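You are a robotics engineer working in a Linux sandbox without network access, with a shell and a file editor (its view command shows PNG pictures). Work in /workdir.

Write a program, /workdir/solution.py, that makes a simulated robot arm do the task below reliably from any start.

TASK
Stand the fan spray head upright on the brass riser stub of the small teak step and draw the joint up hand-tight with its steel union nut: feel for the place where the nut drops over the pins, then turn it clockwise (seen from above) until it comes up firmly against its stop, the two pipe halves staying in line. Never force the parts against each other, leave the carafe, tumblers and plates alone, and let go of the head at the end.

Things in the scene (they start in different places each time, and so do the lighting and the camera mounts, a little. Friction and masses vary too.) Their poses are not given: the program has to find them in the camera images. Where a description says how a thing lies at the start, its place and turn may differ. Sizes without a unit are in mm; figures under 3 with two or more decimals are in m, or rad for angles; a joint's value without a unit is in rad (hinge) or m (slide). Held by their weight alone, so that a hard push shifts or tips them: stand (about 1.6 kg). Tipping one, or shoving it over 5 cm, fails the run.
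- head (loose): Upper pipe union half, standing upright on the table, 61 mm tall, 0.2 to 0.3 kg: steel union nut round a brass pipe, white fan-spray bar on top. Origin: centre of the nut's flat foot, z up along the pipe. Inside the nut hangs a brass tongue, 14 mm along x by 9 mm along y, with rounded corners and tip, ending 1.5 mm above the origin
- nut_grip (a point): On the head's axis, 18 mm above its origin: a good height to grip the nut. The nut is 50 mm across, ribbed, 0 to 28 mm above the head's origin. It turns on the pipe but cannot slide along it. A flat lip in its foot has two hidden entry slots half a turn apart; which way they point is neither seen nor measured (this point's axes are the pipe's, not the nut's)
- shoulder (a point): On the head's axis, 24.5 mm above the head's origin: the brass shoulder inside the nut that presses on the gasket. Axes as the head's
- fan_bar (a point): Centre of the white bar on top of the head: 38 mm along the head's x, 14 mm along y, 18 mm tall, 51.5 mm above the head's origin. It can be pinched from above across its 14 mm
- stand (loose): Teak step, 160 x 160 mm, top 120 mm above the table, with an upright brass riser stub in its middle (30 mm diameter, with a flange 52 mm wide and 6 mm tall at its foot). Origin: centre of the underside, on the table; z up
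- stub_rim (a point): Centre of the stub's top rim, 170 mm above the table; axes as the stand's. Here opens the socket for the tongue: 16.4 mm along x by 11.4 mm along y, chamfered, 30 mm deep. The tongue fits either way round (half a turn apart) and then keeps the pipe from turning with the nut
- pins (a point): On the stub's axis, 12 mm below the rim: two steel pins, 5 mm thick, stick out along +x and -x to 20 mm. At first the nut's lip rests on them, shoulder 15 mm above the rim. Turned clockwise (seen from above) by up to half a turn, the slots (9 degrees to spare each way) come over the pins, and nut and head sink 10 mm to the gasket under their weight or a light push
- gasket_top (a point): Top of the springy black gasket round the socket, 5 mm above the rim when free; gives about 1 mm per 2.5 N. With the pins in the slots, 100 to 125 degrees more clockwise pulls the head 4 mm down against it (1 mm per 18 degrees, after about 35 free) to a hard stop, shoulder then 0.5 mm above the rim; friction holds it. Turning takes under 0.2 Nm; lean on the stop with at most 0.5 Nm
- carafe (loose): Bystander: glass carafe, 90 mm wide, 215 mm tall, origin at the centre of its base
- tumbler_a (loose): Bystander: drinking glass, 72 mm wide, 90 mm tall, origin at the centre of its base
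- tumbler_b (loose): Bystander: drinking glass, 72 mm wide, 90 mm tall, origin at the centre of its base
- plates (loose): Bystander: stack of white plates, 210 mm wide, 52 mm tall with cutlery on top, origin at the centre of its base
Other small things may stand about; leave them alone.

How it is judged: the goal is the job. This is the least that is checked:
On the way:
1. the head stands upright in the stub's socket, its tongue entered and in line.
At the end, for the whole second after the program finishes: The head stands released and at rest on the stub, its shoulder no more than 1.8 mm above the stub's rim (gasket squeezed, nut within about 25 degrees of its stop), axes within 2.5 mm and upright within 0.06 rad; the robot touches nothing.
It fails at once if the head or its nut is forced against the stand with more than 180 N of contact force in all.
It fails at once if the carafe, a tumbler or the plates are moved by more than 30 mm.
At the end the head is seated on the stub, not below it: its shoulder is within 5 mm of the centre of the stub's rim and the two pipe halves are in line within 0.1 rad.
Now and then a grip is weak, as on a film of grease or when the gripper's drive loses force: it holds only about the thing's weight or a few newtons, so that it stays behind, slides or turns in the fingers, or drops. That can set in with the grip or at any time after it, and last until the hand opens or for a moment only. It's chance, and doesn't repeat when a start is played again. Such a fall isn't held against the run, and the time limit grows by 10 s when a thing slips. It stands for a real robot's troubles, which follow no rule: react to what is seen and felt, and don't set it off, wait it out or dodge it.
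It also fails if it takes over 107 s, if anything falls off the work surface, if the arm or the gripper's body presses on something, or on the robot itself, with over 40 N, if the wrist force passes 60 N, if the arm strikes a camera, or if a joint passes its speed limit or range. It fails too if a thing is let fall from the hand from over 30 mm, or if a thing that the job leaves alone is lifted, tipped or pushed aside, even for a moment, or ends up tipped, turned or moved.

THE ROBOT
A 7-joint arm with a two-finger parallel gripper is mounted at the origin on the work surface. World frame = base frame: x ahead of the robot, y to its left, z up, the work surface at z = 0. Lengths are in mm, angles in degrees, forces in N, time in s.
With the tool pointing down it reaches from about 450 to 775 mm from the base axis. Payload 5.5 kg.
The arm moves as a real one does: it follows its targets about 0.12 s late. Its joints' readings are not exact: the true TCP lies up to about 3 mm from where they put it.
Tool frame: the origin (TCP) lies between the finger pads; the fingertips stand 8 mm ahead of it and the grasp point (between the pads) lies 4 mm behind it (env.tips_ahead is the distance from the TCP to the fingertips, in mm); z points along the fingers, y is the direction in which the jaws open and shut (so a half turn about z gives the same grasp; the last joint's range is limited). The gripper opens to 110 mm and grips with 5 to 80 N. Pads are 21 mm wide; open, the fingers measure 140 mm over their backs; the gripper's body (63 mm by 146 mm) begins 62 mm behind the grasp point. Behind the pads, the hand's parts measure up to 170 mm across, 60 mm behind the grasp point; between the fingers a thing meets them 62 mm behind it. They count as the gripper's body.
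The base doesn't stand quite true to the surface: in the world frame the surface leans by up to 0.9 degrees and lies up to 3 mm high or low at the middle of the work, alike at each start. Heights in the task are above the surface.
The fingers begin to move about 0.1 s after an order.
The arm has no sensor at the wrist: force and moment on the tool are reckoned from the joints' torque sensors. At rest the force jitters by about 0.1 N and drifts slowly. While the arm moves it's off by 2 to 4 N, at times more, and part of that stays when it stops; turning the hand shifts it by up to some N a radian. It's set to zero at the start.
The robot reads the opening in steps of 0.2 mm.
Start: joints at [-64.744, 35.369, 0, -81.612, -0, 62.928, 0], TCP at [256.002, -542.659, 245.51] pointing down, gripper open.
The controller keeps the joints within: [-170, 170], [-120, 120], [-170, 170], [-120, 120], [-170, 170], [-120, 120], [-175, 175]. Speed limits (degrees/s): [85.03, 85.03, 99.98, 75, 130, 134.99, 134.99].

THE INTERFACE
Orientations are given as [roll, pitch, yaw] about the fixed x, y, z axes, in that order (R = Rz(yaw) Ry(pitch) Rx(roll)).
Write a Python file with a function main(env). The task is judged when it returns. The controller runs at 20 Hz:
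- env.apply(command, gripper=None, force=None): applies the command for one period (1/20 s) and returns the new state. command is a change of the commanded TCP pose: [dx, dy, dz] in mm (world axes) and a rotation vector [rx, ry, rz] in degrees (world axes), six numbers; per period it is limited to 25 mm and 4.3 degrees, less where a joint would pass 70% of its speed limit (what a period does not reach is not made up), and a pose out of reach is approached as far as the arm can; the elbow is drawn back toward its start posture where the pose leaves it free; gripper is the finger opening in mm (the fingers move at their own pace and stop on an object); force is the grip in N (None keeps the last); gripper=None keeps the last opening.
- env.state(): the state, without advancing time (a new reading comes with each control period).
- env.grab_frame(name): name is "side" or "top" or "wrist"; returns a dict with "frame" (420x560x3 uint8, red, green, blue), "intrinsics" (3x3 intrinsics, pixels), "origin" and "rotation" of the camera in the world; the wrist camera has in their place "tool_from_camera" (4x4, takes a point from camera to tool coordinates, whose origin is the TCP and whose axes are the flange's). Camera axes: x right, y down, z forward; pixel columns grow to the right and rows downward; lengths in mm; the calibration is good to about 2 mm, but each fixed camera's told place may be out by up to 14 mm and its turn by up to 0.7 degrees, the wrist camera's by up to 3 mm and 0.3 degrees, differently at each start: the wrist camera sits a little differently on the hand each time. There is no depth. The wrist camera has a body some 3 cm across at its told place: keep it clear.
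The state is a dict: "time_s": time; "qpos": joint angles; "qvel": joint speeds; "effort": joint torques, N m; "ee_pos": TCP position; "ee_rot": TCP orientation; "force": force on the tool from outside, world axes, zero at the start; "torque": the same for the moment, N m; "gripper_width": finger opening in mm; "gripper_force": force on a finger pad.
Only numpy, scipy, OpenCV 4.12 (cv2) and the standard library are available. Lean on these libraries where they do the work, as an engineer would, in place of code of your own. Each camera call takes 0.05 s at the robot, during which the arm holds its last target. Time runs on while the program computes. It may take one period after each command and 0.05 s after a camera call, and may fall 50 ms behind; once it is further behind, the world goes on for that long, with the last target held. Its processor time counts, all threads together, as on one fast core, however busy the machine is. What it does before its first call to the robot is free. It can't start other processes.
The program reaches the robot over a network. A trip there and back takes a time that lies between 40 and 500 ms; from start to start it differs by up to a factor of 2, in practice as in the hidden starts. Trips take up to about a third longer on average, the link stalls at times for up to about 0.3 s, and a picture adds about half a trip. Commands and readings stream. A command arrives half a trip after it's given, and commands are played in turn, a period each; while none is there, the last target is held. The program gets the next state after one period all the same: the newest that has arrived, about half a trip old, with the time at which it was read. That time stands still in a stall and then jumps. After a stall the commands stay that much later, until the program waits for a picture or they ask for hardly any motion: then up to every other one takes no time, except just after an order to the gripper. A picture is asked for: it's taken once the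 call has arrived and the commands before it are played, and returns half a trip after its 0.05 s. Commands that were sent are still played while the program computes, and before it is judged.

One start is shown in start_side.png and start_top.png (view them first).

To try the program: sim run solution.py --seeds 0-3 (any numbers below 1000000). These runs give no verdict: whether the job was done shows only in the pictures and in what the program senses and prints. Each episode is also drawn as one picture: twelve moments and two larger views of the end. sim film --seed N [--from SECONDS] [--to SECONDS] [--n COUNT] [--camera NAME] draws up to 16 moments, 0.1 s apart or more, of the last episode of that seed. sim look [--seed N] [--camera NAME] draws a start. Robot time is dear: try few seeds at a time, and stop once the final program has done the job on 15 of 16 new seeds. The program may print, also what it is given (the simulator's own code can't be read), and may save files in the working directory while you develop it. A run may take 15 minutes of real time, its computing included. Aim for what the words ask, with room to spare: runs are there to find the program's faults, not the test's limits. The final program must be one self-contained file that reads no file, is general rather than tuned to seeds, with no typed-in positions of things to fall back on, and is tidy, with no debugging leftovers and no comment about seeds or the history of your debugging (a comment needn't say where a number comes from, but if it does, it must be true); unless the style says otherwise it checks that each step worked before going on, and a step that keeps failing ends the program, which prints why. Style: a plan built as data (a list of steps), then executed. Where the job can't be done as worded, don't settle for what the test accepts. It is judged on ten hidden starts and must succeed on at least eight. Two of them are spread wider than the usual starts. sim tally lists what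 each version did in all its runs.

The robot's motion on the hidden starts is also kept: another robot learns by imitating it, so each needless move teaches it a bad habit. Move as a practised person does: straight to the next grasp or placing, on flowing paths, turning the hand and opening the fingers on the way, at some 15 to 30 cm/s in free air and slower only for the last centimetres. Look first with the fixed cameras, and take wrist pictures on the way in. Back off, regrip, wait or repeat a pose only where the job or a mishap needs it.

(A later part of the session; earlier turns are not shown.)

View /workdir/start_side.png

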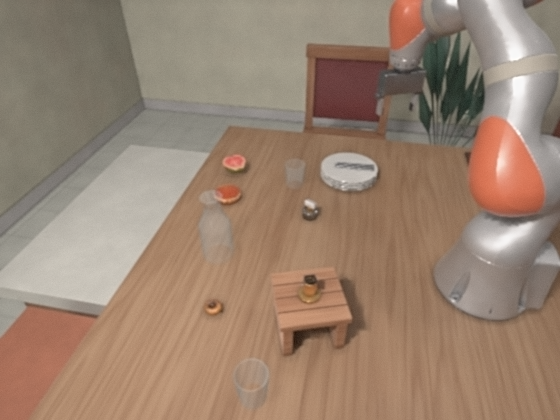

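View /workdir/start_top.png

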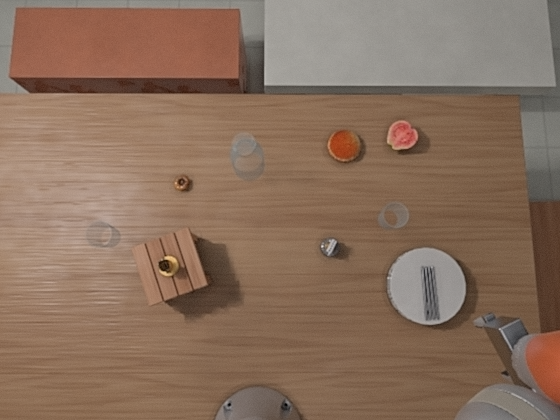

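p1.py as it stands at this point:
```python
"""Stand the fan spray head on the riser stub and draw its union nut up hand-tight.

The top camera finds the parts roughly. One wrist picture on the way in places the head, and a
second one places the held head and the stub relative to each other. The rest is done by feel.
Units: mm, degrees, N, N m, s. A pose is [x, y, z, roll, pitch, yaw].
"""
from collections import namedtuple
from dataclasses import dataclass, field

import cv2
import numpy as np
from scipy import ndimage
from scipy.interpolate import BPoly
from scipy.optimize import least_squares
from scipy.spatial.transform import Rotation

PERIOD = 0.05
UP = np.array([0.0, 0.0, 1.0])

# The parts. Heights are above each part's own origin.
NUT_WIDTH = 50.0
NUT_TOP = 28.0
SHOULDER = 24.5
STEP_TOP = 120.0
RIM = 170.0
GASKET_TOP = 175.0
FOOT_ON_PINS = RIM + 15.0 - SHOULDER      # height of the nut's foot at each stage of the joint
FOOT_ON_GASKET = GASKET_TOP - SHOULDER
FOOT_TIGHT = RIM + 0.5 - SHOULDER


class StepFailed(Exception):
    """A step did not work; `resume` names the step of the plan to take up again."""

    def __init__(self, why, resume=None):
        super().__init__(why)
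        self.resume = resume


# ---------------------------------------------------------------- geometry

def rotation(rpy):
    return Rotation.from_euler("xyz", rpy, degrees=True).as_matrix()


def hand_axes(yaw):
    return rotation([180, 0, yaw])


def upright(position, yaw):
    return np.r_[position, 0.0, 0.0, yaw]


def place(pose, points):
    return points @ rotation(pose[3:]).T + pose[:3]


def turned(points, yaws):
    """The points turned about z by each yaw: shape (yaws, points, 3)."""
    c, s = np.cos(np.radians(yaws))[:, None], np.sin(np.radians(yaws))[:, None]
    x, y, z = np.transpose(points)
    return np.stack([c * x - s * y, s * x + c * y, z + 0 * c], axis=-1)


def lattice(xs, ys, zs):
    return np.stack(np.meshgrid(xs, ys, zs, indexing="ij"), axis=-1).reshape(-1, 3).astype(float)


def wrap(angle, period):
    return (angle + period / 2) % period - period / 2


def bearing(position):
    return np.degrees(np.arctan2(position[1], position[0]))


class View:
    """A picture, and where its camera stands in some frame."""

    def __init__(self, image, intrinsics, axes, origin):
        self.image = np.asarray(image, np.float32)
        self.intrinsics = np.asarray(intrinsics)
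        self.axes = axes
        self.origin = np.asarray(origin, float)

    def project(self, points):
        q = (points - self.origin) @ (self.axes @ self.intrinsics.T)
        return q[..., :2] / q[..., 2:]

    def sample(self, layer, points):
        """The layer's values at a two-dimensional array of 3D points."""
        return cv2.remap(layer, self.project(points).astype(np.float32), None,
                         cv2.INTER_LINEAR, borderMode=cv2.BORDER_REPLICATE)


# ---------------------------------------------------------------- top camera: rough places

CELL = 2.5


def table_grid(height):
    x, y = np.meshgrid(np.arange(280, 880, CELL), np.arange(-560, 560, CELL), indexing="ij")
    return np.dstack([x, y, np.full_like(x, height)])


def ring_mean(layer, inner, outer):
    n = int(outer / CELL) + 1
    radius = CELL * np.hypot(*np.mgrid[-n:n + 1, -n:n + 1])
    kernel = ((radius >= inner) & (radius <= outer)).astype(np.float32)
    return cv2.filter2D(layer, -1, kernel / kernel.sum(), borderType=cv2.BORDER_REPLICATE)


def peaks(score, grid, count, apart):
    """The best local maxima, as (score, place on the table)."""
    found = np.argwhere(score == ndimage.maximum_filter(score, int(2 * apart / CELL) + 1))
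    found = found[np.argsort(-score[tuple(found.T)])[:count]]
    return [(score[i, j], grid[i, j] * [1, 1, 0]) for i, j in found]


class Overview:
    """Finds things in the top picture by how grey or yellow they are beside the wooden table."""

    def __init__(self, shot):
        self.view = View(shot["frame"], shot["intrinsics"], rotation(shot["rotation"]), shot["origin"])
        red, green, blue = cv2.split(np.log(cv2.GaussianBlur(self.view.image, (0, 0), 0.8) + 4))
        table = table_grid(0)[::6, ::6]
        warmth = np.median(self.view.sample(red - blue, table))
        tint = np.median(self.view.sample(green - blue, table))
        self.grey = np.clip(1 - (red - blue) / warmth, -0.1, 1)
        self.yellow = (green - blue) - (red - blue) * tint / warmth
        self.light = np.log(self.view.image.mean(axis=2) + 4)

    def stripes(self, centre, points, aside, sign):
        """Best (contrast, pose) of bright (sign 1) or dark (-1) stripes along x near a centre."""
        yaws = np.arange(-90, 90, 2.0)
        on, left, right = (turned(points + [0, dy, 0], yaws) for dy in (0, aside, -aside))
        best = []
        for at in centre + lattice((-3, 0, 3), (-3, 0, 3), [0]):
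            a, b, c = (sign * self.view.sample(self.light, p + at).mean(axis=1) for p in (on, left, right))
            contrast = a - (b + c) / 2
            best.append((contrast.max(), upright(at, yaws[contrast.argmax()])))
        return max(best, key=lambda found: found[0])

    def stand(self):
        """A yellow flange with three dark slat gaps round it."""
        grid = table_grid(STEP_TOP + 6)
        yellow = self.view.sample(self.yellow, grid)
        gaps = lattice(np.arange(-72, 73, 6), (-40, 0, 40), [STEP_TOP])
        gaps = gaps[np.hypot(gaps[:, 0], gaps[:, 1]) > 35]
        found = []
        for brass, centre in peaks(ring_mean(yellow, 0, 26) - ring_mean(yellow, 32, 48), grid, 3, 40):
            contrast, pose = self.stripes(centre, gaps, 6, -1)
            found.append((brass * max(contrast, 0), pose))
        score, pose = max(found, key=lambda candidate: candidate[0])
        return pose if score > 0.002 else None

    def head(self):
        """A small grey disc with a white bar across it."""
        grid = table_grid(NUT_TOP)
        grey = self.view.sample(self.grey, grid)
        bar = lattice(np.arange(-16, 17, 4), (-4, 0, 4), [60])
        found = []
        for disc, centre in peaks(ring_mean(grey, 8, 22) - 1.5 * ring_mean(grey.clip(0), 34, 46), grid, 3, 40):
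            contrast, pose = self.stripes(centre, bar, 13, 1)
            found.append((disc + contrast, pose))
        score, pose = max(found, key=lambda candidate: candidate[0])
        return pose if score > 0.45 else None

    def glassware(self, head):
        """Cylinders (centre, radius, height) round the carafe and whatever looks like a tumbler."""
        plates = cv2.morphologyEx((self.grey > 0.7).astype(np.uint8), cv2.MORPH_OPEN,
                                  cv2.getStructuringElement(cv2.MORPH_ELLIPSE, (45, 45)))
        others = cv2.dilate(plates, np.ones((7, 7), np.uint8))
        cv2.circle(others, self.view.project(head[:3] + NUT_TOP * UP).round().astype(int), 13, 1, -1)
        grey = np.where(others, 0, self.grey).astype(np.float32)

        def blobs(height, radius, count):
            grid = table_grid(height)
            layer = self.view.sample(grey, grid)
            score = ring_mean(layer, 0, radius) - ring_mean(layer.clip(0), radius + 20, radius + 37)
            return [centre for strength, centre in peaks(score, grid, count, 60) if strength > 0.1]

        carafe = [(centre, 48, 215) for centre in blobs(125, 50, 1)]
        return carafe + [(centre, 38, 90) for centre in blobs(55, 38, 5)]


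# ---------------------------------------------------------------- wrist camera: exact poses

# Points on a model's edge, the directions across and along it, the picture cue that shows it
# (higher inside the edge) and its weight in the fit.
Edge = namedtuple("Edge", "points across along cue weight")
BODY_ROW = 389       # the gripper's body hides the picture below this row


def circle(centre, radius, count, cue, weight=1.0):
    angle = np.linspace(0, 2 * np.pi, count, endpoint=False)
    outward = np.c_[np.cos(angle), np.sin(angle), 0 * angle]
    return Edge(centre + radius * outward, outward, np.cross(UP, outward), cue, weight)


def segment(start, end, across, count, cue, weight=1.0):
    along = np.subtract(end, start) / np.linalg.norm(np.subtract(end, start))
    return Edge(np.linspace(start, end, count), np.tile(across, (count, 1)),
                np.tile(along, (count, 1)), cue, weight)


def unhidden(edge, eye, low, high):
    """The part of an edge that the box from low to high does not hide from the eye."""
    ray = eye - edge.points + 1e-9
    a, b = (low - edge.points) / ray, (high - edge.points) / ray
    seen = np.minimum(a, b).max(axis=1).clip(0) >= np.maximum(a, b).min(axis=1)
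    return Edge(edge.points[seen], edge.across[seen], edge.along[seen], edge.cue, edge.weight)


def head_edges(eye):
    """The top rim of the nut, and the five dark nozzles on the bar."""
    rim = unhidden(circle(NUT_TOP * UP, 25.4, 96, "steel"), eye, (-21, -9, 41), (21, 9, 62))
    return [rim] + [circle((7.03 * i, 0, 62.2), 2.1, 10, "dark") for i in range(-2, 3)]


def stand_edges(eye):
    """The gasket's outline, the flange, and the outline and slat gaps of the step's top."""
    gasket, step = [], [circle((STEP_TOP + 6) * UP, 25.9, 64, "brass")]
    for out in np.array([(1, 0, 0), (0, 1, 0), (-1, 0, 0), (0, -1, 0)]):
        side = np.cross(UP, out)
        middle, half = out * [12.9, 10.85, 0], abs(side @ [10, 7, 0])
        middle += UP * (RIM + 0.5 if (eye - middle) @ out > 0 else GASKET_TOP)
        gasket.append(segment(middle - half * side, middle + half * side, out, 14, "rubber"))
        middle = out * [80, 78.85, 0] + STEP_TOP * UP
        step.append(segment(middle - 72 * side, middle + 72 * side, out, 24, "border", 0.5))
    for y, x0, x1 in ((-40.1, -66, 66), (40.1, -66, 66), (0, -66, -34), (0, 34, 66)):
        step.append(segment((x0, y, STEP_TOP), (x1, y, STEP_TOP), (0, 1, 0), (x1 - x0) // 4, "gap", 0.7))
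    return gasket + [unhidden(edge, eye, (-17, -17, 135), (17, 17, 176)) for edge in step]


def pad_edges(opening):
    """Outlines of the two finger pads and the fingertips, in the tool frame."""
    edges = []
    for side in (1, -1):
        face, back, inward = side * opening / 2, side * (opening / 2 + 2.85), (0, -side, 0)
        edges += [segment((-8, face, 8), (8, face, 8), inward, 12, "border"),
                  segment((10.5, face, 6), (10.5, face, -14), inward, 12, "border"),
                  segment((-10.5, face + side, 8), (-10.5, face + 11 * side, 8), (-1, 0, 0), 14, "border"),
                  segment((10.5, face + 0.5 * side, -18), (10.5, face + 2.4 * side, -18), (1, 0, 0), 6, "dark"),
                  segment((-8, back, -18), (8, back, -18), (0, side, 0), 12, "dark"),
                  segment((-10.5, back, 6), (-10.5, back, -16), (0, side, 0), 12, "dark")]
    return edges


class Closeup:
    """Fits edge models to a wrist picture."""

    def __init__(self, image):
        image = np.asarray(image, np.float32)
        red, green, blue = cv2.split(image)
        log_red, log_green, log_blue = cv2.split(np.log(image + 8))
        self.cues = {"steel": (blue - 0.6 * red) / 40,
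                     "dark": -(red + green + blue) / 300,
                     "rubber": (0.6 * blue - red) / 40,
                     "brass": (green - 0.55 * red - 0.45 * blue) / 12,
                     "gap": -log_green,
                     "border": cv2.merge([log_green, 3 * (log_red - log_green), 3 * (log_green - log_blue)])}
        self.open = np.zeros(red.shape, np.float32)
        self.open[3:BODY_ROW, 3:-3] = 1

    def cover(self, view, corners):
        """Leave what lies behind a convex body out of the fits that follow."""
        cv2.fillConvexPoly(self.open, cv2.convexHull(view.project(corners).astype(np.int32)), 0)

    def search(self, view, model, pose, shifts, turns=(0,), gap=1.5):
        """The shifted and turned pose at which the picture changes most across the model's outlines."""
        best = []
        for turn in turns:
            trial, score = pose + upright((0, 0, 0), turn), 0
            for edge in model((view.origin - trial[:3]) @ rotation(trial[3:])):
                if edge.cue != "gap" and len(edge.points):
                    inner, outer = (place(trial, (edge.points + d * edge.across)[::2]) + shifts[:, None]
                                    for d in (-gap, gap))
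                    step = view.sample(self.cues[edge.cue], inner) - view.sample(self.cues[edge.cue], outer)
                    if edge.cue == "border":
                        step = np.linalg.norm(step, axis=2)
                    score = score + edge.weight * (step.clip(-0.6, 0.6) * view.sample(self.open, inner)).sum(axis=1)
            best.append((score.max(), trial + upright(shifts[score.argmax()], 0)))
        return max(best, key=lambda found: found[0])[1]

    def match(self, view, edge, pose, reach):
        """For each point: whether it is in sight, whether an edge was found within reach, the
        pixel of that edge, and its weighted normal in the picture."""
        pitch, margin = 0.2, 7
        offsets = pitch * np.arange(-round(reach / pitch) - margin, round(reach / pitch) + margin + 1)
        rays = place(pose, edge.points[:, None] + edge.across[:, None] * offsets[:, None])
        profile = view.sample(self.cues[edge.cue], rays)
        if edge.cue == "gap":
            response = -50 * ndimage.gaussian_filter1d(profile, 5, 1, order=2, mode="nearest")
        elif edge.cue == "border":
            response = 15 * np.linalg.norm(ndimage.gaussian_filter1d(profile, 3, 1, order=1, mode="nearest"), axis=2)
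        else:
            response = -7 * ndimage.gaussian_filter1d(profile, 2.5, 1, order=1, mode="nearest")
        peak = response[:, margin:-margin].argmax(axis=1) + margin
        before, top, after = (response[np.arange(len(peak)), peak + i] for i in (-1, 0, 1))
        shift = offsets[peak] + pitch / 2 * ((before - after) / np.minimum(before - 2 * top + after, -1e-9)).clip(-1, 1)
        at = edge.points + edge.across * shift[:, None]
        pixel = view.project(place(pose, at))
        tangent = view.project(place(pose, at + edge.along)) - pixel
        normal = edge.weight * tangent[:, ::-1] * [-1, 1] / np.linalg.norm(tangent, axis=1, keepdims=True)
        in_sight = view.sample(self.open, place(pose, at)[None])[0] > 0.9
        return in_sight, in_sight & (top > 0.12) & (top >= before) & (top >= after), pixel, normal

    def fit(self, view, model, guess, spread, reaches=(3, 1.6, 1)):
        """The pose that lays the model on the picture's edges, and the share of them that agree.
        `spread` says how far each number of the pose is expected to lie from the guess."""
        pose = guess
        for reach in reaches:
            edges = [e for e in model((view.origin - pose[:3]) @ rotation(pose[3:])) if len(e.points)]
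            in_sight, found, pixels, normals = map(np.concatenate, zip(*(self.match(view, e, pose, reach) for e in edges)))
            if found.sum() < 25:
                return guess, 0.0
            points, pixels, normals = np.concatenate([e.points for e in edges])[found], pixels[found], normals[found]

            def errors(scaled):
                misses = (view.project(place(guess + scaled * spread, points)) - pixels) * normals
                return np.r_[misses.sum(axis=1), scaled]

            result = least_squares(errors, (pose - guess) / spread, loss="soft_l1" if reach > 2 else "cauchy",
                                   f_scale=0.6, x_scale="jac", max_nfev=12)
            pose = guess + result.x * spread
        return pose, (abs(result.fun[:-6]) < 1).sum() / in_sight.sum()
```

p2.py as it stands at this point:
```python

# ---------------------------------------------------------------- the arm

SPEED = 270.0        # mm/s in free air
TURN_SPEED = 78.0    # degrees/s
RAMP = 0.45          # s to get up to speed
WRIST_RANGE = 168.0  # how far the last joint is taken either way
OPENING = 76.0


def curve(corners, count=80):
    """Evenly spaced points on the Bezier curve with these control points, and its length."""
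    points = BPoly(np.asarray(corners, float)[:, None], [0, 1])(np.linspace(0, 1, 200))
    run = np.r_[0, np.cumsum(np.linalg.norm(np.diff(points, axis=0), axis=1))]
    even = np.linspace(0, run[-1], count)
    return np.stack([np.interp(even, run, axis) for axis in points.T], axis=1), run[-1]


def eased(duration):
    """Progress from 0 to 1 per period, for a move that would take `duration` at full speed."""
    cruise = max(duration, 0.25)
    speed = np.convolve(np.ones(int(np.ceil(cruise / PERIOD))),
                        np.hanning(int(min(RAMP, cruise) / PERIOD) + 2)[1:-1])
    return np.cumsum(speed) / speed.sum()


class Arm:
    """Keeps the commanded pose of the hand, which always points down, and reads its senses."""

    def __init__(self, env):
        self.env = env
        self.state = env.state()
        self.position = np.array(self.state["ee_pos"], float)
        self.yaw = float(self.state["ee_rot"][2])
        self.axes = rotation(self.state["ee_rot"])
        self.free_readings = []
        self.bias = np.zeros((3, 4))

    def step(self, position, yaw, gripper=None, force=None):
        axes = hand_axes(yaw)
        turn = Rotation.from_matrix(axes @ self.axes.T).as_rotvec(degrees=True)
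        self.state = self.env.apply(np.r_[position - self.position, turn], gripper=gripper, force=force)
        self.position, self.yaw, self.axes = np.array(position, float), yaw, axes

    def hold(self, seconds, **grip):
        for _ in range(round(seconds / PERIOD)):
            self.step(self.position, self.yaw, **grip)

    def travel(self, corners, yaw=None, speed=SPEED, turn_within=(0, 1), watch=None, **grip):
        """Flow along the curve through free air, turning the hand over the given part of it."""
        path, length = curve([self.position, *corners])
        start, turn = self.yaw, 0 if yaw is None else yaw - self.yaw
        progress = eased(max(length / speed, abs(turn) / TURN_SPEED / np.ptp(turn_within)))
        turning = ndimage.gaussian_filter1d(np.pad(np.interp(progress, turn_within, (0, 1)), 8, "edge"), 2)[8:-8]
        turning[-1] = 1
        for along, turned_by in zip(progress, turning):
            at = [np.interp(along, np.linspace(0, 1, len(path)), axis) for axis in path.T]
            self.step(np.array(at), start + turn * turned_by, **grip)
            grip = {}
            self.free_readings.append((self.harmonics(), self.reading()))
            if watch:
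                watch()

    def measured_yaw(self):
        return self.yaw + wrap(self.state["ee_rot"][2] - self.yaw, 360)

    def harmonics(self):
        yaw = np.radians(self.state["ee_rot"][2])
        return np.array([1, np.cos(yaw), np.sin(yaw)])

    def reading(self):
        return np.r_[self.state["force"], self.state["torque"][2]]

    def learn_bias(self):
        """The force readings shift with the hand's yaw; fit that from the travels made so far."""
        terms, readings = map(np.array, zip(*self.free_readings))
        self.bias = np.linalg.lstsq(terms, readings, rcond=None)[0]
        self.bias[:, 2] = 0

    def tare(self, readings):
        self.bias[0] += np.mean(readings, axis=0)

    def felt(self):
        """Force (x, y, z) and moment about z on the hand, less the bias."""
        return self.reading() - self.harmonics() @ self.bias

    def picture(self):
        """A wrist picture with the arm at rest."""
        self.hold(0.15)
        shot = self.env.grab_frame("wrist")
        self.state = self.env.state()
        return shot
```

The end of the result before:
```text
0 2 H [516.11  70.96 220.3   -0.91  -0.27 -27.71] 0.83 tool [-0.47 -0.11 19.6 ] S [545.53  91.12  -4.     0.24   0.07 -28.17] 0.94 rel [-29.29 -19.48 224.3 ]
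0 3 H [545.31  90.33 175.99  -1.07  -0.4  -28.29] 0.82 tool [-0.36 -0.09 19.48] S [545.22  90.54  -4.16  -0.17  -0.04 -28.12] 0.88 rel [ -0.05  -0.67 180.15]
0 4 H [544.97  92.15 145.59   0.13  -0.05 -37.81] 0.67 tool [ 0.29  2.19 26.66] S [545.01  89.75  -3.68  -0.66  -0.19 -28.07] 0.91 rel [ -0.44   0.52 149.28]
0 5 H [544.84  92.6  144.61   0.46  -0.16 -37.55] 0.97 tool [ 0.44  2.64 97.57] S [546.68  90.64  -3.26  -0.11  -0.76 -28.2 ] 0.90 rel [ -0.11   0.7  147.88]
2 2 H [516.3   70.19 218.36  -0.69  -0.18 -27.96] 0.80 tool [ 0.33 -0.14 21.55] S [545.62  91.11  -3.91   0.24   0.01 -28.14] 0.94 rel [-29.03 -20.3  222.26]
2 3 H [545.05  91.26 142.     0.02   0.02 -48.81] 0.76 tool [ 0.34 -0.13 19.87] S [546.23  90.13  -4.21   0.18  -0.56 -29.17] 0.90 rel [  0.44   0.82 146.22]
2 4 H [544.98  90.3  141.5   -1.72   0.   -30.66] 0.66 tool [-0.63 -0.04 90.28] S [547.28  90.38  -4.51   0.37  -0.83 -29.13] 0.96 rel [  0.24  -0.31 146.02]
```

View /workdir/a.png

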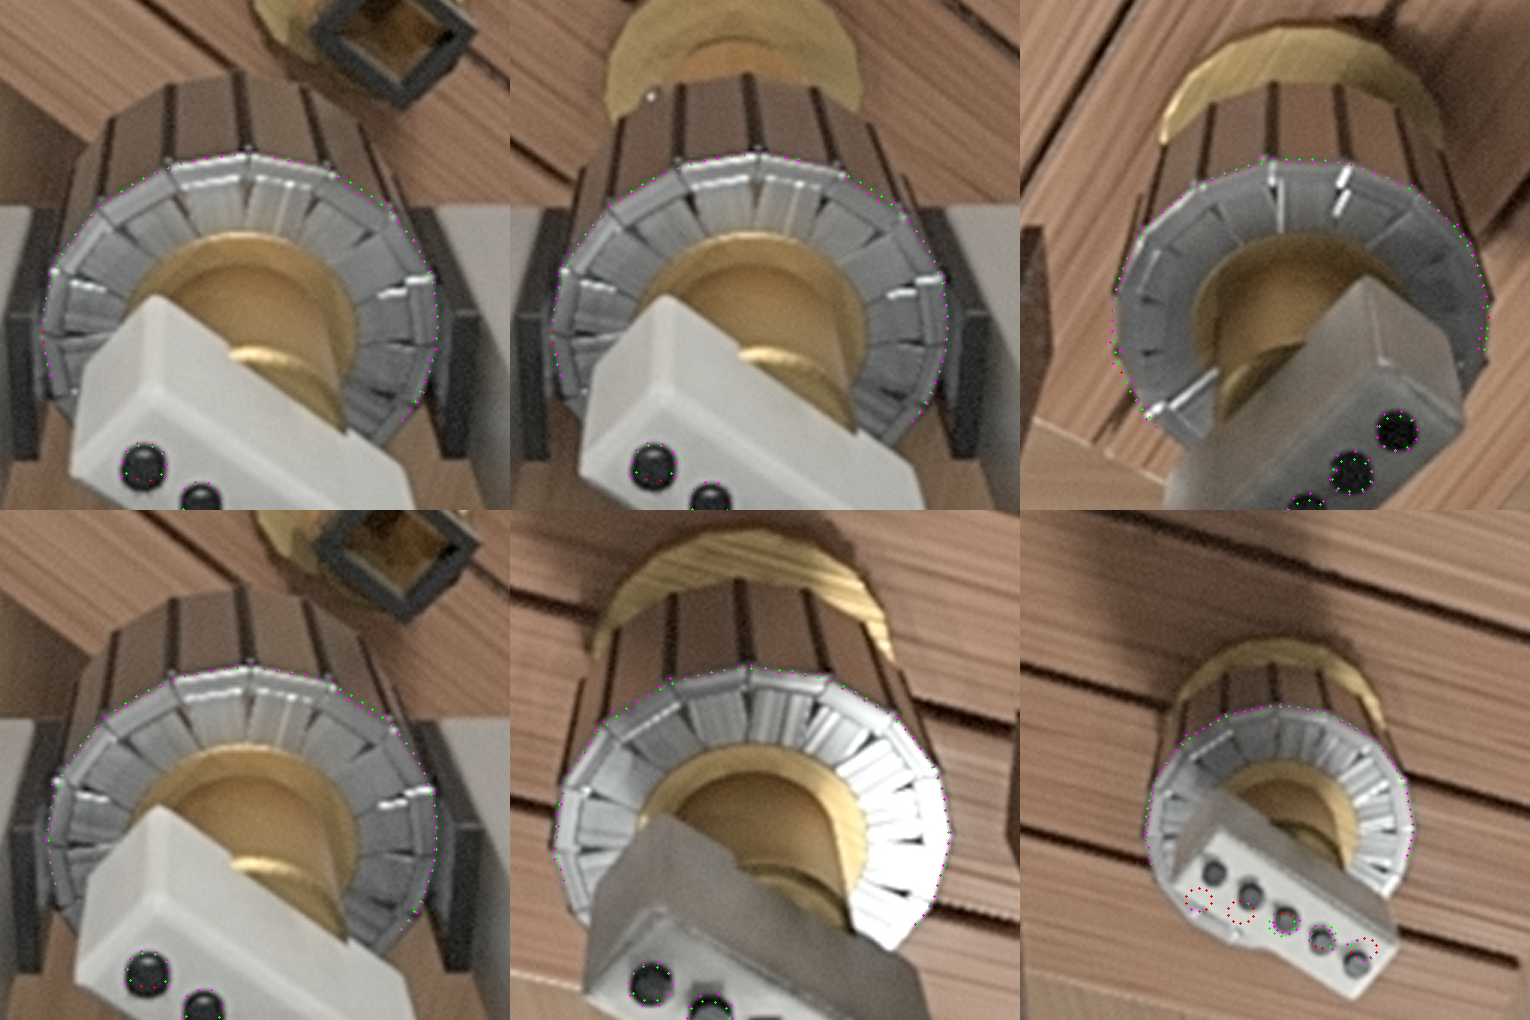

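```bash
cd /workdir; python3 - <<'E'
s=open('p1.py').read()
s=s.replace('BODY_ROW = 389       # the gripper\'s body hides the picture below this row\n','').replace("self.open[3:BODY_ROW, 3:-3]","self.open[3:-3, 3:-3]")
s=s.replace('''class StepFailed(Exception):
    """A step did not work; `resume` names the step of the plan to take up again."""

    def __init__(self, why, resume=None):
        super().__init__(why)
        self.resume = resume
''','''class StepFailed(Exception):
    """A step's check showed that it did not work."""


class HeadLost(StepFailed):
    """The head is no longer between the fingers."""
''')
s=s.replace("from dataclasses import dataclass, field\n","")
open('p1.py','w').write(s)
E
cat > p2.py <<'E'

# ---------------------------------------------------------------- routes

SPEED = 280.0         # mm/s in free air
TURN_SPEED = 78.0     # degrees/s in free air
WRIST_RANGE = 166.0   # how far the last joint is planned to go either way
OPENING = 76.0
GRIP_HEIGHT = 20.0    # TCP above the nut's foot; this high, the camera still sees the nozzles
LOOK_HEIGHT = 150.0   # TCP above the nut's foot for the picture of the head
MARGIN = 25.0         # room wanted round the hand

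# Points on the hand (fingers, body, camera) and on the held head, from the TCP at yaw 0.
HAND = np.r_[lattice((-11, 11), (-54, -38, 38, 54), (-8, 25)),
             lattice((-32, 32), np.linspace(-76, 76, 7), [64]), lattice([0], (-82, 82), [64]),
             lattice((-100, -66), (-20, 20), [112])]
HELD = np.r_[HAND, circle(-GRIP_HEIGHT * UP, 26, 8, None).points]


def curve(corners, count):
    """Evenly spaced points on the Bezier curve with these control points, and its length."""
    points = BPoly(np.asarray(corners, float)[:, None], [0, 1])(np.linspace(0, 1, 200))
    run = np.r_[0, np.cumsum(np.linalg.norm(np.diff(points, axis=0), axis=1))]
    even = np.linspace(0, run[-1], count)
    return np.stack([np.interp(even, run, axis) for axis in points.T], axis=1), run[-1]


def at_height(position, height):
    return np.r_[position[:2], height]


def neutral_yaw(position):
    """The hand's yaw over a place when the last joint is in the middle of its range."""
    return bearing(position) + 180


class Obstacles:
    """The stand and the glassware, and the ways round them."""

    def __init__(self, stand, glassware):
        self.stand = stand
        self.cylinders = glassware + [(stand[:3], 26, GASKET_TOP)]

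    def clearance(self, body, positions, yaws):
        """The body's distance from the nearest obstacle at each position and yaw."""
        points = turned(body, yaws) + np.reshape(positions, (-1, 1, 3))
        local = (points - self.stand[:3]) @ rotation(self.stand[3:])
        gaps = [np.maximum(abs(local[..., :2]).max(axis=2) - 80, local[..., 2] - STEP_TOP)]
        for centre, radius, height in self.cylinders:
            aside = np.hypot(points[..., 0] - centre[0], points[..., 1] - centre[1])
            gaps.append(np.maximum(aside - radius, points[..., 2] - height))
        return np.min(gaps, axis=(0, 2))

    def route(self, body, start, goal, yaws, turn_within):
        """Corners of the shortest of a family of arcs that keeps clear and within the arm's reach."""
        middle, top = (start + goal) / 2, max(start[2], goal[2])
        outward = at_height(middle, 0) / np.hypot(*middle[:2])
        turning = np.interp(np.linspace(0, 1, 24), turn_within, yaws)
        options = []
        for height, bulge, steepness in product(top + np.array([0, 40, 90]), (0, -70, 70, 150, 260), (1, 3)):
            rise = [at_height(start, height)] * (steepness if start[2] < top - 30 else 0)
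            fall = [at_height(goal, height)] * (steepness if goal[2] < top - 30 else 0)
            corners = [*rise, at_height(middle, height) + bulge * outward, *fall, goal]
            path, length = curve([start, *corners], 24)
            tight = (MARGIN - self.clearance(body, path, turning)).clip(0)
            too_near = (min(440, np.hypot(*start[:2]), np.hypot(*goal[:2])) - np.hypot(*path.T[:2])).clip(0)
            options.append((length + 5 * tight.sum() + 10 * too_near.sum(), corners))
        return min(options, key=lambda option: option[0])[1]

    def grasp_yaws(self, head, yaw_now):
        """Hand yaws for picking up and for inserting. The nut is round, so the first is free: it
        is chosen for room round the hand, and to leave the wrist wound up for the whole turn."""
        picks = neutral_yaw(head) + np.arange(-WRIST_RANGE, WRIST_RANGE + 1, 4)
        room = np.min([self.clearance(HAND, head[:3] + height * UP, picks) for height in (GRIP_HEIGHT, 70)], axis=0)
        options = []
        for half_turns in (-1, 0, 1):
            inserts = picks + wrap(self.stand[5] - head[5], 180) + 180 * half_turns
            wound = inserts - neutral_yaw(self.stand)
            regrip_chance = ((300 - WRIST_RANGE - wound) / 180).clip(0, 1)
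            turning = (abs(picks - yaw_now) + abs(inserts - picks)) / TURN_SPEED
            cost = (MARGIN - room).clip(0) ** 2 / 20 + 12 * regrip_chance + turning
            options += [o for o, w in zip(zip(cost, picks, inserts), wound) if abs(w) <= WRIST_RANGE - 6]
        return min(options)[1:]


# ---------------------------------------------------------------- the arm

def eased(duration):
    """Progress from 0 to 1 per period, for a move that would take `duration` at full speed."""
    cruise = np.ones(max(int(np.ceil(duration / PERIOD)), 5))
    speed = np.convolve(cruise, np.hanning(min(len(cruise), 9) + 2)[1:-1])
    return np.cumsum(speed) / speed.sum()


class Arm:
    """Keeps the commanded pose of the hand, which points down, and reads its senses."""

    def __init__(self, env):
        self.env = env
        self.state = env.state()
        self.position = np.array(self.state["ee_pos"], float)
        self.velocity = np.zeros(3)
        self.yaw = float(self.state["ee_rot"][2])
        self.axes = rotation(self.state["ee_rot"])
        self.camera_shift = np.zeros(3)
        self.free_readings = []
        self.bias = np.zeros((3, 4))

    def step(self, position, yaw, gripper=None, force=None):
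        axes = hand_axes(yaw)
        turn = Rotation.from_matrix(axes @ self.axes.T).as_rotvec(degrees=True)
        self.velocity = position - self.position
        self.state = self.env.apply(np.r_[self.velocity, turn], gripper=gripper, force=force)
        self.position, self.yaw, self.axes = np.array(position, float), yaw, axes

    def hold(self, seconds, **grip):
        for _ in range(round(seconds / PERIOD)):
            self.step(self.position, self.yaw, **grip)
            grip = {}

    def brake(self):
        velocity = self.velocity
        for share in (0.8, 0.6, 0.4, 0.2):
            self.step(self.position + share * velocity, self.yaw)

    def travel(self, corners, yaw=None, speed=SPEED, turn_within=(0, 1), watch=None, **grip):
        """Flow along a curve through free air, turning the hand over the given part of it."""
        path, length = curve([self.position, *corners], 100)
        start, turn = self.yaw, 0 if yaw is None else yaw - self.yaw
        progress = eased(max(length / speed, abs(turn) / TURN_SPEED / np.ptp(turn_within)))
        turning = ndimage.uniform_filter1d(np.interp(progress, turn_within, (0, 1)), 5, mode="nearest")
        turning[-1] = 1
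        for along, turned_by in zip(progress, turning):
            position = [np.interp(along, np.linspace(0, 1, len(path)), axis) for axis in path.T]
            self.step(np.array(position), start + turn * turned_by, **grip)
            grip = {}
            self.free_readings.append((self.harmonics(), self.reading()))
            if watch:
                watch()

    def measured_yaw(self):
        return self.yaw + wrap(self.state["ee_rot"][2] - self.yaw, 360)

    def wrist_spent(self):
        """Whether the commands given take the last joint to the clockwise end of its range."""
        return self.state["qpos"][6] + self.measured_yaw() - self.yaw > 171

    def harmonics(self):
        yaw = np.radians(self.state["ee_rot"][2])
        return np.array([1, np.cos(yaw), np.sin(yaw)])

    def reading(self):
        return np.r_[self.state["force"], self.state["torque"][2]]

    def learn_bias(self, recent):
        """The readings shift with the hand's yaw: fit that from all travels so far. The vertical
        force is zeroed on the most recent readings, so that it includes the load's weight."""
        terms, readings = map(np.array, zip(*self.free_readings))
        self.bias = np.linalg.lstsq(terms, readings, rcond=None)[0]
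        self.bias[:, 2] = readings[-recent:, 2].mean(), 0, 0

    def felt(self):
        """Force (x, y, z) and moment about z on the hand, less the bias."""
        return self.reading() - self.harmonics() @ self.bias

    def picture(self):
        """A wrist picture with the arm at rest. Also drops any motion the controller cut short."""
        self.hold(0.15)
        shot = self.env.grab_frame("wrist")
        self.state = self.env.state()
        for _ in range(12):
            if abs(self.state["qvel"]).max() < 1.5:
                break
            self.hold(PERIOD)
        self.position, self.yaw = np.array(self.state["ee_pos"], float), self.measured_yaw()
        self.axes = rotation(self.state["ee_rot"])
        return shot

    def calibrate_camera(self, shot, closeup):
        """Find how the camera really sits on the hand from where it sees the open finger pads."""
        mount = np.asarray(shot["tool_from_camera"])
        view = View(shot["frame"], shot["intrinsics"], mount[:3, :3], mount[:3, 3])
        edges = pad_edges(self.state["gripper_width"])
        steps = np.arange(-4, 4.1, 0.8)
        guess = closeup.search(view, lambda eye: edges, np.zeros(6), lattice(steps, steps, steps[::2]), gap=0.7)
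        pose, share = closeup.fit(view, lambda eye: edges, guess, np.array([2, 2, 2, 0.01, 0.01, 0.01]), (1.2, 0.8))
        if share > 0.6:
            self.camera_shift = -pose[:3]

    def look(self, calibrate=False):
        """Take a wrist picture: its view in the world frame, and a fitter that ignores the hand."""
        shot = self.picture()
        closeup = Closeup(shot["frame"])
        if calibrate:
            self.calibrate_camera(shot, closeup)
        mount = np.asarray(shot["tool_from_camera"])
        view = View(shot["frame"], shot["intrinsics"], self.axes @ mount[:3, :3],
                    self.position + self.axes @ (mount[:3, 3] + self.camera_shift))
        half = self.state["gripper_width"] / 2
        for part in (lattice((-22.5, 30), (-90, 90), [-66]),
                     *(lattice((-12, 12), (side * (half - 1.5), side * (half + 17)), (9, -60)) for side in (1, -1))):
            closeup.cover(view, self.position + part @ self.axes.T)
        return view, closeup

E
cat > p3.py <<'E'

# ---------------------------------------------------------------- the job

GRIP_FORCE = 14.0
GRIP_CLOSED = 42.0       # narrower than the nut, wider than the bar
TURN_TO_STOP = 116.0     # from the middle of the slots
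STOP_TORQUE = 0.25       # felt at the stop; free turning stays well below it
LOOSE = np.array([20, 20, 5, 0.5, 0.5, 10])   # how far a standing part may be from its guess


def locate_head(view, closeup, guess, span, heights=(0,)):
    """The pose of the head standing somewhere near the guess, or None."""
    wide, near = np.arange(-span, span + 1, 2), (-1.5, 0, 1.5)
    pose = closeup.search(view, lambda eye: head_edges(eye)[:1], guess, lattice(wide, wide, heights))
    pose = closeup.search(view, head_edges, pose, lattice(near, near, [0]), np.arange(-90, 90, 7.5))
    pose, share = closeup.fit(view, head_edges, pose, LOOSE)
    return pose if share > 0.7 else None


def locate_stand(view, closeup, guess, span, head):
    """The pose of the stand near the guess, seen past the head, or None."""
    outline = np.r_[circle(0 * UP, 27.5, 12, None).points, circle(62 * UP, 27.5, 12, None).points]
    closeup.cover(view, place(head, outline))
    wide = np.arange(-span, span + 1, 2)
    pose = closeup.search(view, stand_edges, guess, lattice(wide, wide, [0]))
    pose, share = closeup.fit(view, stand_edges, pose, LOOSE)
    return pose if share > 0.55 else None


class Job:
    """The steps of the job, and what they have found out so far."""

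    def __init__(self, env):
        self.arm = Arm(env)
        self.home = self.arm.position
        self.head = self.stand = self.obstacles = None
        self.insert_yaw = None
        self.in_hand = None      # the nut's foot in the tool frame
        self.twist = None        # the pipe's yaw less the hand's
        self.floor = None        # the stand's foot on the scale of heights that the arm feels
        self.turned = None       # degrees the nut has gone since the slots, once it is in them
        self.doubt = 0.0         # how much further than that it may really have gone
        self.feeling = np.zeros(4)

    # ---- sensing

    def foot(self):
        """The commanded place of the nut's foot."""
        return self.arm.position + self.arm.axes @ self.in_hand

    def height(self):
        """The commanded height of the nut's foot above the stand's."""
        return self.foot()[2] - self.floor

    def measured_height(self):
        return self.height() + self.arm.state["ee_pos"][2] - self.arm.position[2]

    def check_held(self):
        if self.arm.state["gripper_width"] < NUT_WIDTH - 4:
            self.arm.brake()
            raise HeadLost("the head slipped out of the fingers")

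    def feel(self, seconds):
        """Yield the smoothed upward force and the moment against clockwise turning, each period."""
        self.feeling = self.arm.felt()
        for _ in range(round(seconds / PERIOD)):
            self.check_held()
            self.feeling += 0.6 * (self.arm.felt() - self.feeling)
            if np.linalg.norm(self.feeling[:3]) > 30:
                raise StepFailed("the parts bear too hard on each other")
            yield self.feeling[2], self.feeling[3]

    def nudge(self, sink=0.0, turn=0.0, sink_lead=np.inf, turn_lead=np.inf):
        """One period of sinking (mm/s) and turning clockwise about the nut's axis (degrees/s), giving
        way to side forces. The leads limit how far commands may run ahead of the late readings."""
        arm = self.arm
        sink = min(sink * PERIOD, max(sink_lead - self.measured_height() + self.height(), 0))
        turn = min(turn * PERIOD, max(turn_lead - arm.measured_yaw() + arm.yaw, 0))
        side = np.linalg.norm(self.feeling[:2])
        give = self.feeling[:2] / max(side, 1e-6) * np.clip(0.02 * (side - 2), 0, 0.15)
        foot, yaw = self.foot() + np.r_[give, -sink], arm.yaw - turn
        arm.step(foot - hand_axes(yaw) @ self.in_hand, yaw)
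        return turn

    def close_on_nut(self):
        arm = self.arm
        arm.hold(0.2, gripper=GRIP_CLOSED, force=GRIP_FORCE)
        for _ in range(25):
            before = arm.state
            arm.hold(PERIOD)
            width = arm.state["gripper_width"]
            if (arm.state["time_s"] > before["time_s"] and width < OPENING - 15
                    and abs(width - before["gripper_width"]) < 0.3):
                break
        if abs(arm.state["gripper_width"] - NUT_WIDTH) > 3:
            raise HeadLost(f"the fingers closed to {arm.state['gripper_width']:.0f} mm, not on the nut")

    def let_go(self):
        self.arm.hold(0.25, gripper=OPENING)
        for _ in range(30):
            if self.arm.state["gripper_width"] > NUT_WIDTH + 8:
                return
            self.arm.hold(PERIOD)
        raise StepFailed("the fingers did not open")

    # ---- the steps

    def survey(self):
        overview = Overview(self.arm.env.grab_frame("top"))
        self.stand, self.head = overview.stand(), overview.head()
        if self.stand is None or self.head is None:
            raise StepFailed(f"the top camera shows no upright {'stand' if self.stand is None else 'head'}")
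        self.obstacles = Obstacles(self.stand, overview.glassware(self.head))

    def approach(self):
        arm = self.arm
        yaw, self.insert_yaw = self.obstacles.grasp_yaws(self.head, arm.yaw)
        corners = self.obstacles.route(HAND, arm.position, self.head[:3] + LOOK_HEIGHT * UP, (arm.yaw, yaw), (0, 1))
        arm.travel(corners, yaw, gripper=OPENING)
        head = locate_head(*arm.look(calibrate=True), self.head, 36)
        if head is None:
            raise HeadLost("the wrist camera shows no upright head")
        self.head = head

    def grasp(self):
        arm, foot = self.arm, self.head[:3]
        arm.travel([foot + 110 * UP, foot + 80 * UP, foot + GRIP_HEIGHT * UP], speed=200)
        self.close_on_nut()
        self.in_hand = (foot - arm.state["ee_pos"]) @ arm.axes * [1, 0, 1]
        self.twist = self.head[5] - arm.yaw

    def carry(self):
        """Bring the head to just beside the stub, where the camera sees both."""
        arm, axes = self.arm, hand_axes(self.insert_yaw)
        side = np.sign((arm.position - self.stand[:3]) @ axes[:, 1])
        beside = self.stand[:3] + (GASKET_TOP + 38 + GRIP_HEIGHT) * UP + axes @ [18, 38 * side, 0]
        turn_within = (0.25, 1)
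        corners = self.obstacles.route(HELD, arm.position, beside, (arm.yaw, self.insert_yaw), turn_within)

        def watch():
            self.check_held()
            self.head = upright(arm.state["ee_pos"] * [1, 1, 0], self.head[5])

        count = len(arm.free_readings)
        arm.travel(corners, self.insert_yaw, turn_within=turn_within, watch=watch)
        arm.learn_bias(len(arm.free_readings) - count)

    def line_up(self):
        """See the held head and the stub in one picture, and bring the one over the other."""
        arm = self.arm
        view, closeup = arm.look()
        self.check_held()
        guess = upright(self.foot(), arm.yaw + self.twist)
        head, share = closeup.fit(view, head_edges, guess, np.array([0.2, 0.5, 0.2, 0.3, 0.3, 3]))
        if share < 0.7 or np.linalg.norm(head[:3] - guess[:3]) > 2:
            shifts = lattice((-3, -1.5, 0, 1.5, 3), [0], np.arange(-4, 20)) @ arm.axes.T
            guess = closeup.search(view, head_edges, guess, shifts, np.arange(-45, 46, 7.5))
            head, share = closeup.fit(view, head_edges, guess, np.array([2, 2, 2, 3, 3, 10]))
        if share < 0.5:
            raise StepFailed("the head does not hang upright in the fingers")
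        stand = locate_stand(view, closeup, self.stand, 36, head)
        if stand is None:
            raise StepFailed("the wrist camera shows no stub")
        self.stand, self.floor = stand, stand[2]
        self.in_hand, self.twist = (head[:3] - arm.position) @ arm.axes, head[5] - arm.yaw
        yaw = arm.yaw + wrap(stand[5] - head[5], 180)
        over = place(stand, RIM * UP) - hand_axes(yaw) @ self.in_hand
        arm.travel([at_height(over, arm.position[2]), over + 30 * UP, over + 9 * UP], yaw, speed=150,
                   watch=self.check_held)

    def insert(self):
        """Lower the tongue into the socket until the nut's lip rests on the pins."""
        self.turned, self.doubt = None, 0.0
        for push, _ in self.feel(8):
            above = self.height() - FOOT_ON_PINS
            if push > 3.5:
                break
            if above < -4:
                self.doubt = 10.0
                return self.sink(self.arm.yaw)
            self.nudge(sink=np.interp(above, (1, 4), (4, 18)), sink_lead=np.interp(above, (1, 6), (0.9, 5)))
        if self.measured_height() > FOOT_ON_PINS + 3:
            raise StepFailed("the tongue did not enter the socket")

    def sink(self, slot_yaw):
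        """Follow the nut down over the pins to the gasket. Sets `turned` if it got there."""
        start = self.height()
        for push, _ in self.feel(4):
            off = self.arm.yaw - slot_yaw
            if self.measured_height() < FOOT_ON_GASKET + 1.5 and (push > 3 or self.height() < FOOT_ON_GASKET - 2):
                self.turned = -off
                return
            if push > 7:
                return
            entering = start - self.measured_height() < 1.2
            speed = 6 if entering else np.interp(self.height() - FOOT_ON_GASKET, (-1, 2), (6, 16))
            self.nudge(sink=speed, turn=np.clip(6 * off, -30, 30), sink_lead=1.6 if entering else 4)

    def find_slots(self):
        """Turn the nut on the pins under a light push until the push fades, then sink there."""
        arm, swept, resting = self.arm, 0.0, []
        for push, torque in self.feel(25):
            if self.turned is not None:
                return
            if swept > 215:
                break
            if push > 5:
                resting.append(self.measured_height())
            if len(resting) > 2 and (push < 3.2 or torque > 0.4):
                self.floor += np.median(resting) - FOOT_ON_PINS + 0.5
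                resting = []
                self.sink(arm.measured_yaw() + (14 if torque > 0.4 else -10))
            elif arm.wrist_spent():
                self.rewind(300 - swept)
            elif self.height() < FOOT_ON_PINS - 4:
                self.sink(arm.yaw)
            else:
                swept += self.nudge(sink=np.clip(0.25 * (8 - push), -3, 3), turn=36 if resting else 0, turn_lead=11)
        raise StepFailed("the nut did not drop over the pins")

    def tighten(self):
        """Turn the nut along its ramp, following it down, and lean on the stop."""
        leaning = 0
        for push, torque in self.feel(25):
            leaning = leaning + 1 if torque > STOP_TORQUE else 0
            if leaning >= 4:
                if self.turned + self.doubt < TURN_TO_STOP - 25:
                    raise StepFailed(f"the nut jammed {self.turned:.0f} degrees after the slots")
                return
            if self.turned > TURN_TO_STOP + 30:
                break
            if self.arm.wrist_spent():
                self.rewind(TURN_TO_STOP + 45 - self.turned)
                continue
            left = TURN_TO_STOP - self.turned - self.doubt
            speed = np.interp(left, (8, 30), (11, 55)) * np.interp(torque, (0.13, 0.34), (1, 0))
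            follow = speed / 18 if 50 < self.turned < TURN_TO_STOP else 0
            sink = follow + 0.3 * (np.clip(push, 3, 9) - push)
            if self.height() < FOOT_TIGHT - 1.5:
                sink = min(sink, 0)
            self.turned += self.nudge(sink=sink, turn=speed, turn_lead=np.interp(left, (8, 30), (2.6, 17)))
        raise StepFailed("the nut did not come up against its stop")

    def release(self):
        """Let go, rise clear of the head, and see that it sits tight on the stub."""
        arm = self.arm
        self.let_go()
        arm.travel([arm.position + 65 * UP], speed=200)
        height = self.inspect()
        if height > FOOT_TIGHT + 2.5:
            raise StepFailed(f"the head stands {height - FOOT_TIGHT:.1f} mm short of tight")

    # ---- mishaps

    def rewind(self, degrees):
        """Let go of the nut, wind the wrist back by whole ribs, and grip again."""
        arm, foot = self.arm, self.foot()
        self.let_go()
        yaw = arm.yaw + 22.5 * np.ceil(min(degrees, 290) / 22.5)
        arm.travel([foot - hand_axes(yaw) @ self.in_hand], yaw)
        self.close_on_nut()

    def inspect(self):
        """The height of the nut's foot on the stub, as the wrist camera sees it."""
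        view, closeup = self.arm.look()
        guess = upright(place(self.stand, FOOT_ON_GASKET * UP), self.stand[5])
        head = locate_head(view, closeup, guess, 8, np.arange(-6, 13, 3))
        stand = None if head is None else locate_stand(view, closeup, self.stand, 8, head)
        if stand is None:
            raise HeadLost("the head is not standing on the stub")
        self.head, self.stand, self.floor = head, stand, stand[2]
        return head[2] - stand[2]

    def regrip(self):
        """Let go, see how far the joint has got, and take a fresh grip with the wrist wound up."""
        arm = self.arm
        self.let_go()
        yaw = neutral_yaw(self.stand) + (WRIST_RANGE - 10 if self.turned is None else 0)
        arm.travel([arm.position + 15 * UP], max(yaw, arm.yaw))
        height = self.inspect()
        if height > FOOT_ON_PINS + 4:
            raise StepFailed("the head is perched on the stub")
        yaw = max(arm.yaw, neutral_yaw(self.stand) + (WRIST_RANGE - 10 if height > FOOT_ON_GASKET + 4 else 0))
        arm.travel([self.head[:3] + GRIP_HEIGHT * UP], yaw, speed=100)
        self.close_on_nut()
        self.in_hand = np.array([0, 0, GRIP_HEIGHT])
        if height > FOOT_ON_GASKET + 4:
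            self.turned, self.doubt = None, 0.0
            return "find the slots"
        self.turned, self.doubt = np.interp(height, (FOOT_TIGHT - 1, FOOT_ON_GASKET - 2), (80, 0)), 55.0
        return "tighten"

    def back_off(self):
        """Lift the head off the stub for another look."""
        self.arm.travel([at_height(self.arm.position, self.stand[2] + GASKET_TOP + 30 + GRIP_HEIGHT)], speed=150,
                        watch=self.check_held)
        return "carry"

    def look_again(self):
        """Find the head after it was missed or dropped."""
        arm = self.arm
        arm.travel([at_height(arm.position, max(arm.position[2], LOOK_HEIGHT))], gripper=OPENING)
        head = locate_head(*arm.look(), self.head, 60)
        if head is not None:
            self.head = head
            return "grasp" if np.hypot(*(head - np.r_[arm.position, 0, 0, 0])[:2]) < 25 and arm.position[2] < 170 else "approach"
        arm.travel(self.obstacles.route(HAND, arm.position, self.home, (arm.yaw, arm.yaw), (0, 1)), neutral_yaw(self.home))
        return "survey"


# Each step has the remedy that follows its failure, which names the step to go on with.
Step = namedtuple("Step", "name action remedy")
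PLAN = [
    Step("survey", Job.survey, None),
    Step("approach", Job.approach, Job.look_again),
    Step("grasp", Job.grasp, Job.look_again),
    Step("carry", Job.carry, Job.look_again),
    Step("line up", Job.line_up, None),
    Step("insert", Job.insert, Job.back_off),
    Step("find the slots", Job.find_slots, Job.regrip),
    Step("tighten", Job.tighten, Job.regrip),
    Step("release", Job.release, Job.regrip),
]
TRIES = 3


def main(env):
    job = Job(env)
    names = [step.name for step in PLAN]
    failures = Counter()
    index = 0
    while index < len(PLAN):
        step = PLAN[index]
        try:
            step.action(job)
            index += 1
        except StepFailed as failure:
            print(f"{step.name}: {failure}")
            failures[step.name] += 1
            if failures[step.name] >= TRIES:
                print(f"Giving up: '{step.name}' failed {TRIES} times.")
                return
            remedy = Job.look_again if isinstance(failure, HeadLost) else step.remedy
            try:
                index = names.index(remedy(job)) if remedy else index
            except StepFailed as worse:
                print(f"Giving up: {worse}.")
                return
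    print("The head is on the stub and the nut is against its stop.")
E
sed -i 's/^from collections import namedtuple/from collections import Counter, namedtuple\nfrom itertools import product/' p1.py
cat >> dev.py <<'E'
def _wrap(st):
    def f(job):
        _TAG[0]=st.name; a=job.arm
        try: return st.action(job)
        finally:
            x=''
            if st.name=='survey': x=f'S {job.stand} H {job.head}'
            if st.name=='approach': x=f'H {job.head} cam {a.camera_shift} yaws {a.yaw:.0f} {job.insert_yaw:.0f} room {job.obstacles.clearance(HAND,job.head[:3]+20*UP,[a.yaw])}'
            if st.name in('grasp','line up'): x=f'inhand {job.in_hand} twist {job.twist} S {job.stand}'
            if st.name in('insert','find the slots','tighten'): x=f'h {job.measured_height():.1f} floor {job.floor-job.stand[2]:.1f} turned {job.turned} yaw {a.yaw:.0f} felt {a.felt()}'
            if st.name=='release': x=f'rel {job.head[:3]-place(job.stand,146*UP)} {job.head[3:]} S {job.stand}'
            if st.name!='carry': print(f"[{a.state['time_s']:.1f}] {st.name} q7 {a.state['qpos'][6]:.0f}",x)
            if st.name=='release':
                c=np.array([l[4] for l in _LOG if l[0] in('insert','find the slots','tighten')]); print('max side %.1f up %.1f tz %.2f'%(np.hypot(c[:,0],c[:,1]).max(),c[:,2].max(),c[:,3].max()))
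    return st._replace(action=f)
PLAN=[_wrap(s) for s in PLAN]
_fit=Closeup.fit
def _f(self,*a,**k):
    r=_fit(self,*a,**k)
    if r[1]<.8: print('   lowfit',_TAG[0],getattr(a[1],'__name__',''),r[0],round(r[1],2))
    return r
Closeup.fit=_f
E
cat > mk.sh <<'E'
cat p1.py p2.py p3.py > solution.py; cat solution.py dev.py $1 > x.py
E
sh mk.sh; sim run x.py --seeds 1,3,10
```

```text
seed 1: ran (21.4 s, 0.3 s of it while the program computed)
  peaks (forces smoothed over 0.04 s; joint_speed as a share of its limit): {'wrist_N': 9.81, 'joint_speed': 0.47}
  printed:
    [0.0] survey q7 -0 S [ 559.5 -120.5    0.     0.     0.    26. ] H [520. 123.   0.   0.   0. -12.]
    [4.0] approach q7 -56 H [532.84 103.81  -4.89  -0.25  -0.87 -11.4 ] cam [-1.72 -1.64  0.94] yaws 263 301 room [65.32]
    [5.5] grasp q7 -61 inhand [-0.02 -0.   20.  ] twist -274.70601951171204 S [ 559.5 -120.5    0.     0.     0.    26. ]
    [8.5] line up q7 -129 inhand [ 1.22  0.25 20.02] twist -275.3916835723608 S [ 578.08 -140.86   -1.18   -1.35    0.06   25.41]
    [11.3] insert q7 -132 h 159.9 floor 0.0 turned None yaw 301 felt [ 0.89 -1.44  4.37  0.09]
    [13.6] find the slots q7 -102 h 150.5 floor -0.5 turned -6.325132511619813e-05 yaw 267 felt [ 0.87 -2.77  1.6   0.05]
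    [18.5] tighten q7 16 h 146.0 floor -0.5 turned 124.06875588758555 yaw 143 felt [ 0.61 -0.43  7.59  0.46]
    [19.9] release q7 20 rel [ 0.67  0.45 -0.34] [-0.44 -0.33  4.94] S [ 577.97 -139.43   -0.52   -1.04   -0.27   24.07]
    max side 6.6 up 12.9 tz 0.46
    The head is on the stub and the nut is against its stop.
    saved r5
seed 3: ran (20.38 s, 0.24 s of it while the program computed)
  peaks (forces smoothed over 0.04 s; joint_speed as a share of its limit): {'wrist_N': 12.0, 'joint_speed': 0.39}
  printed:
    [0.0] survey q7 0 S [ 423.  -139.5    0.     0.     0.     6. ] H [387. 160.   0.   0.   0.   2.]
    [4.0] approach q7 -71 H [391.87 170.4   -6.05  -0.63  -0.18  -0.31] cam [-0.05  0.5   1.83] yaws 292 296 room [179.24]
    [5.5] grasp q7 -67 inhand [ 0.07 -0.   20.01] twist -292.7613826444328 S [ 423.  -139.5    0.     0.     0.     6. ]
       lowfit line up head_edges [ 465.08 -138.78  212.87   -0.85   -0.11    7.9 ] 0.75
       lowfit line up stand_edges [ 420.54 -133.02   -1.43   -0.02   -0.15    4.43] 0.76
    [8.9] line up q7 -127 inhand [ 0.17 -0.02 20.03] twist -288.56160818578644 S [ 420.54 -133.02   -1.43   -0.02   -0.15    4.43]
    [11.2] insert q7 -128 h 159.6 floor 0.0 turned None yaw 293 felt [-0.56 -0.24  4.65  0.  ]
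    [13.3] find the slots q7 -99 h 149.7 floor -0.7 turned -0.00030413583306199143 yaw 260 felt [-0.77 -2.16  3.06 -0.02]
    [17.6] tighten q7 15 h 146.1 floor -0.7 turned 124.3482932876687 yaw 136 felt [1.17 1.02 7.04 0.4 ]
    [19.0] release q7 20 rel [0.66 0.25 1.64] [  0.3   -0.14 -16.78] S [ 419.42 -132.52   -3.11   -0.39   -0.03    3.15]
    max side 6.0 up 14.5 tz 0.44
    The head is on the stub and the nut is against its stop.
    saved r4
seed 10: ran (16.86 s, 0.33 s of it while the program computed)
  peaks (forces smoothed over 0.04 s; joint_speed as a share of its limit): {'wrist_N': 23.77, 'joint_speed': 0.54}
  printed:
    [0.0] survey q7 -0 S [507.5  48.    0.    0.    0.  -20. ] H [465.  -97.5   0.    0.    0.   32. ]
    [3.1] approach q7 87 H [468.94 -99.62  -2.54  -0.11  -0.28  34.25] cam [-2.1  -1.53 -0.88] yaws 82 210 room [24.61]
    [4.7] grasp q7 87 inhand [-0.01  0.   20.  ] twist -47.91160798642013 S [507.5  48.    0.    0.    0.  -20. ]
       lowfit line up head_edges [510.8    6.18 212.92  -0.06  -0.01 156.39] 0.66
       lowfit line up head_edges [510.9    7.09 209.29  -3.4    0.97 155.41] 0.71
    [8.7] line up q7 -19 inhand [-0.43  0.89 23.62] twist -54.73515144442743 S [511.42  47.33  -3.17   0.29  -0.06 -20.5 ]
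    [12.6] insert q7 -26 h 155.2 floor 0.0 turned None yaw 214 felt [-3.23  0.29 11.35  0.03]
    [12.6] find the slots q7 -26 h 155.2 floor 0.0 turned None yaw 214 felt [-3.23  0.29 11.35  0.03]
    find the slots: the nut did not drop over the pins
       lowfit find the slots head_edges [519.3   54.05 150.33   0.04  -1.27 -70.63] 0.28
    Giving up: the head is not standing on the stub.
    saved r3
seed 1 drawn, picture: /workdir/pics/film_10_1.png
seed 3 drawn, picture: /workdir/pics/film_10_3.png
seed 10 drawn, picture: /workdir/pics/film_10_10.png
3 run
```

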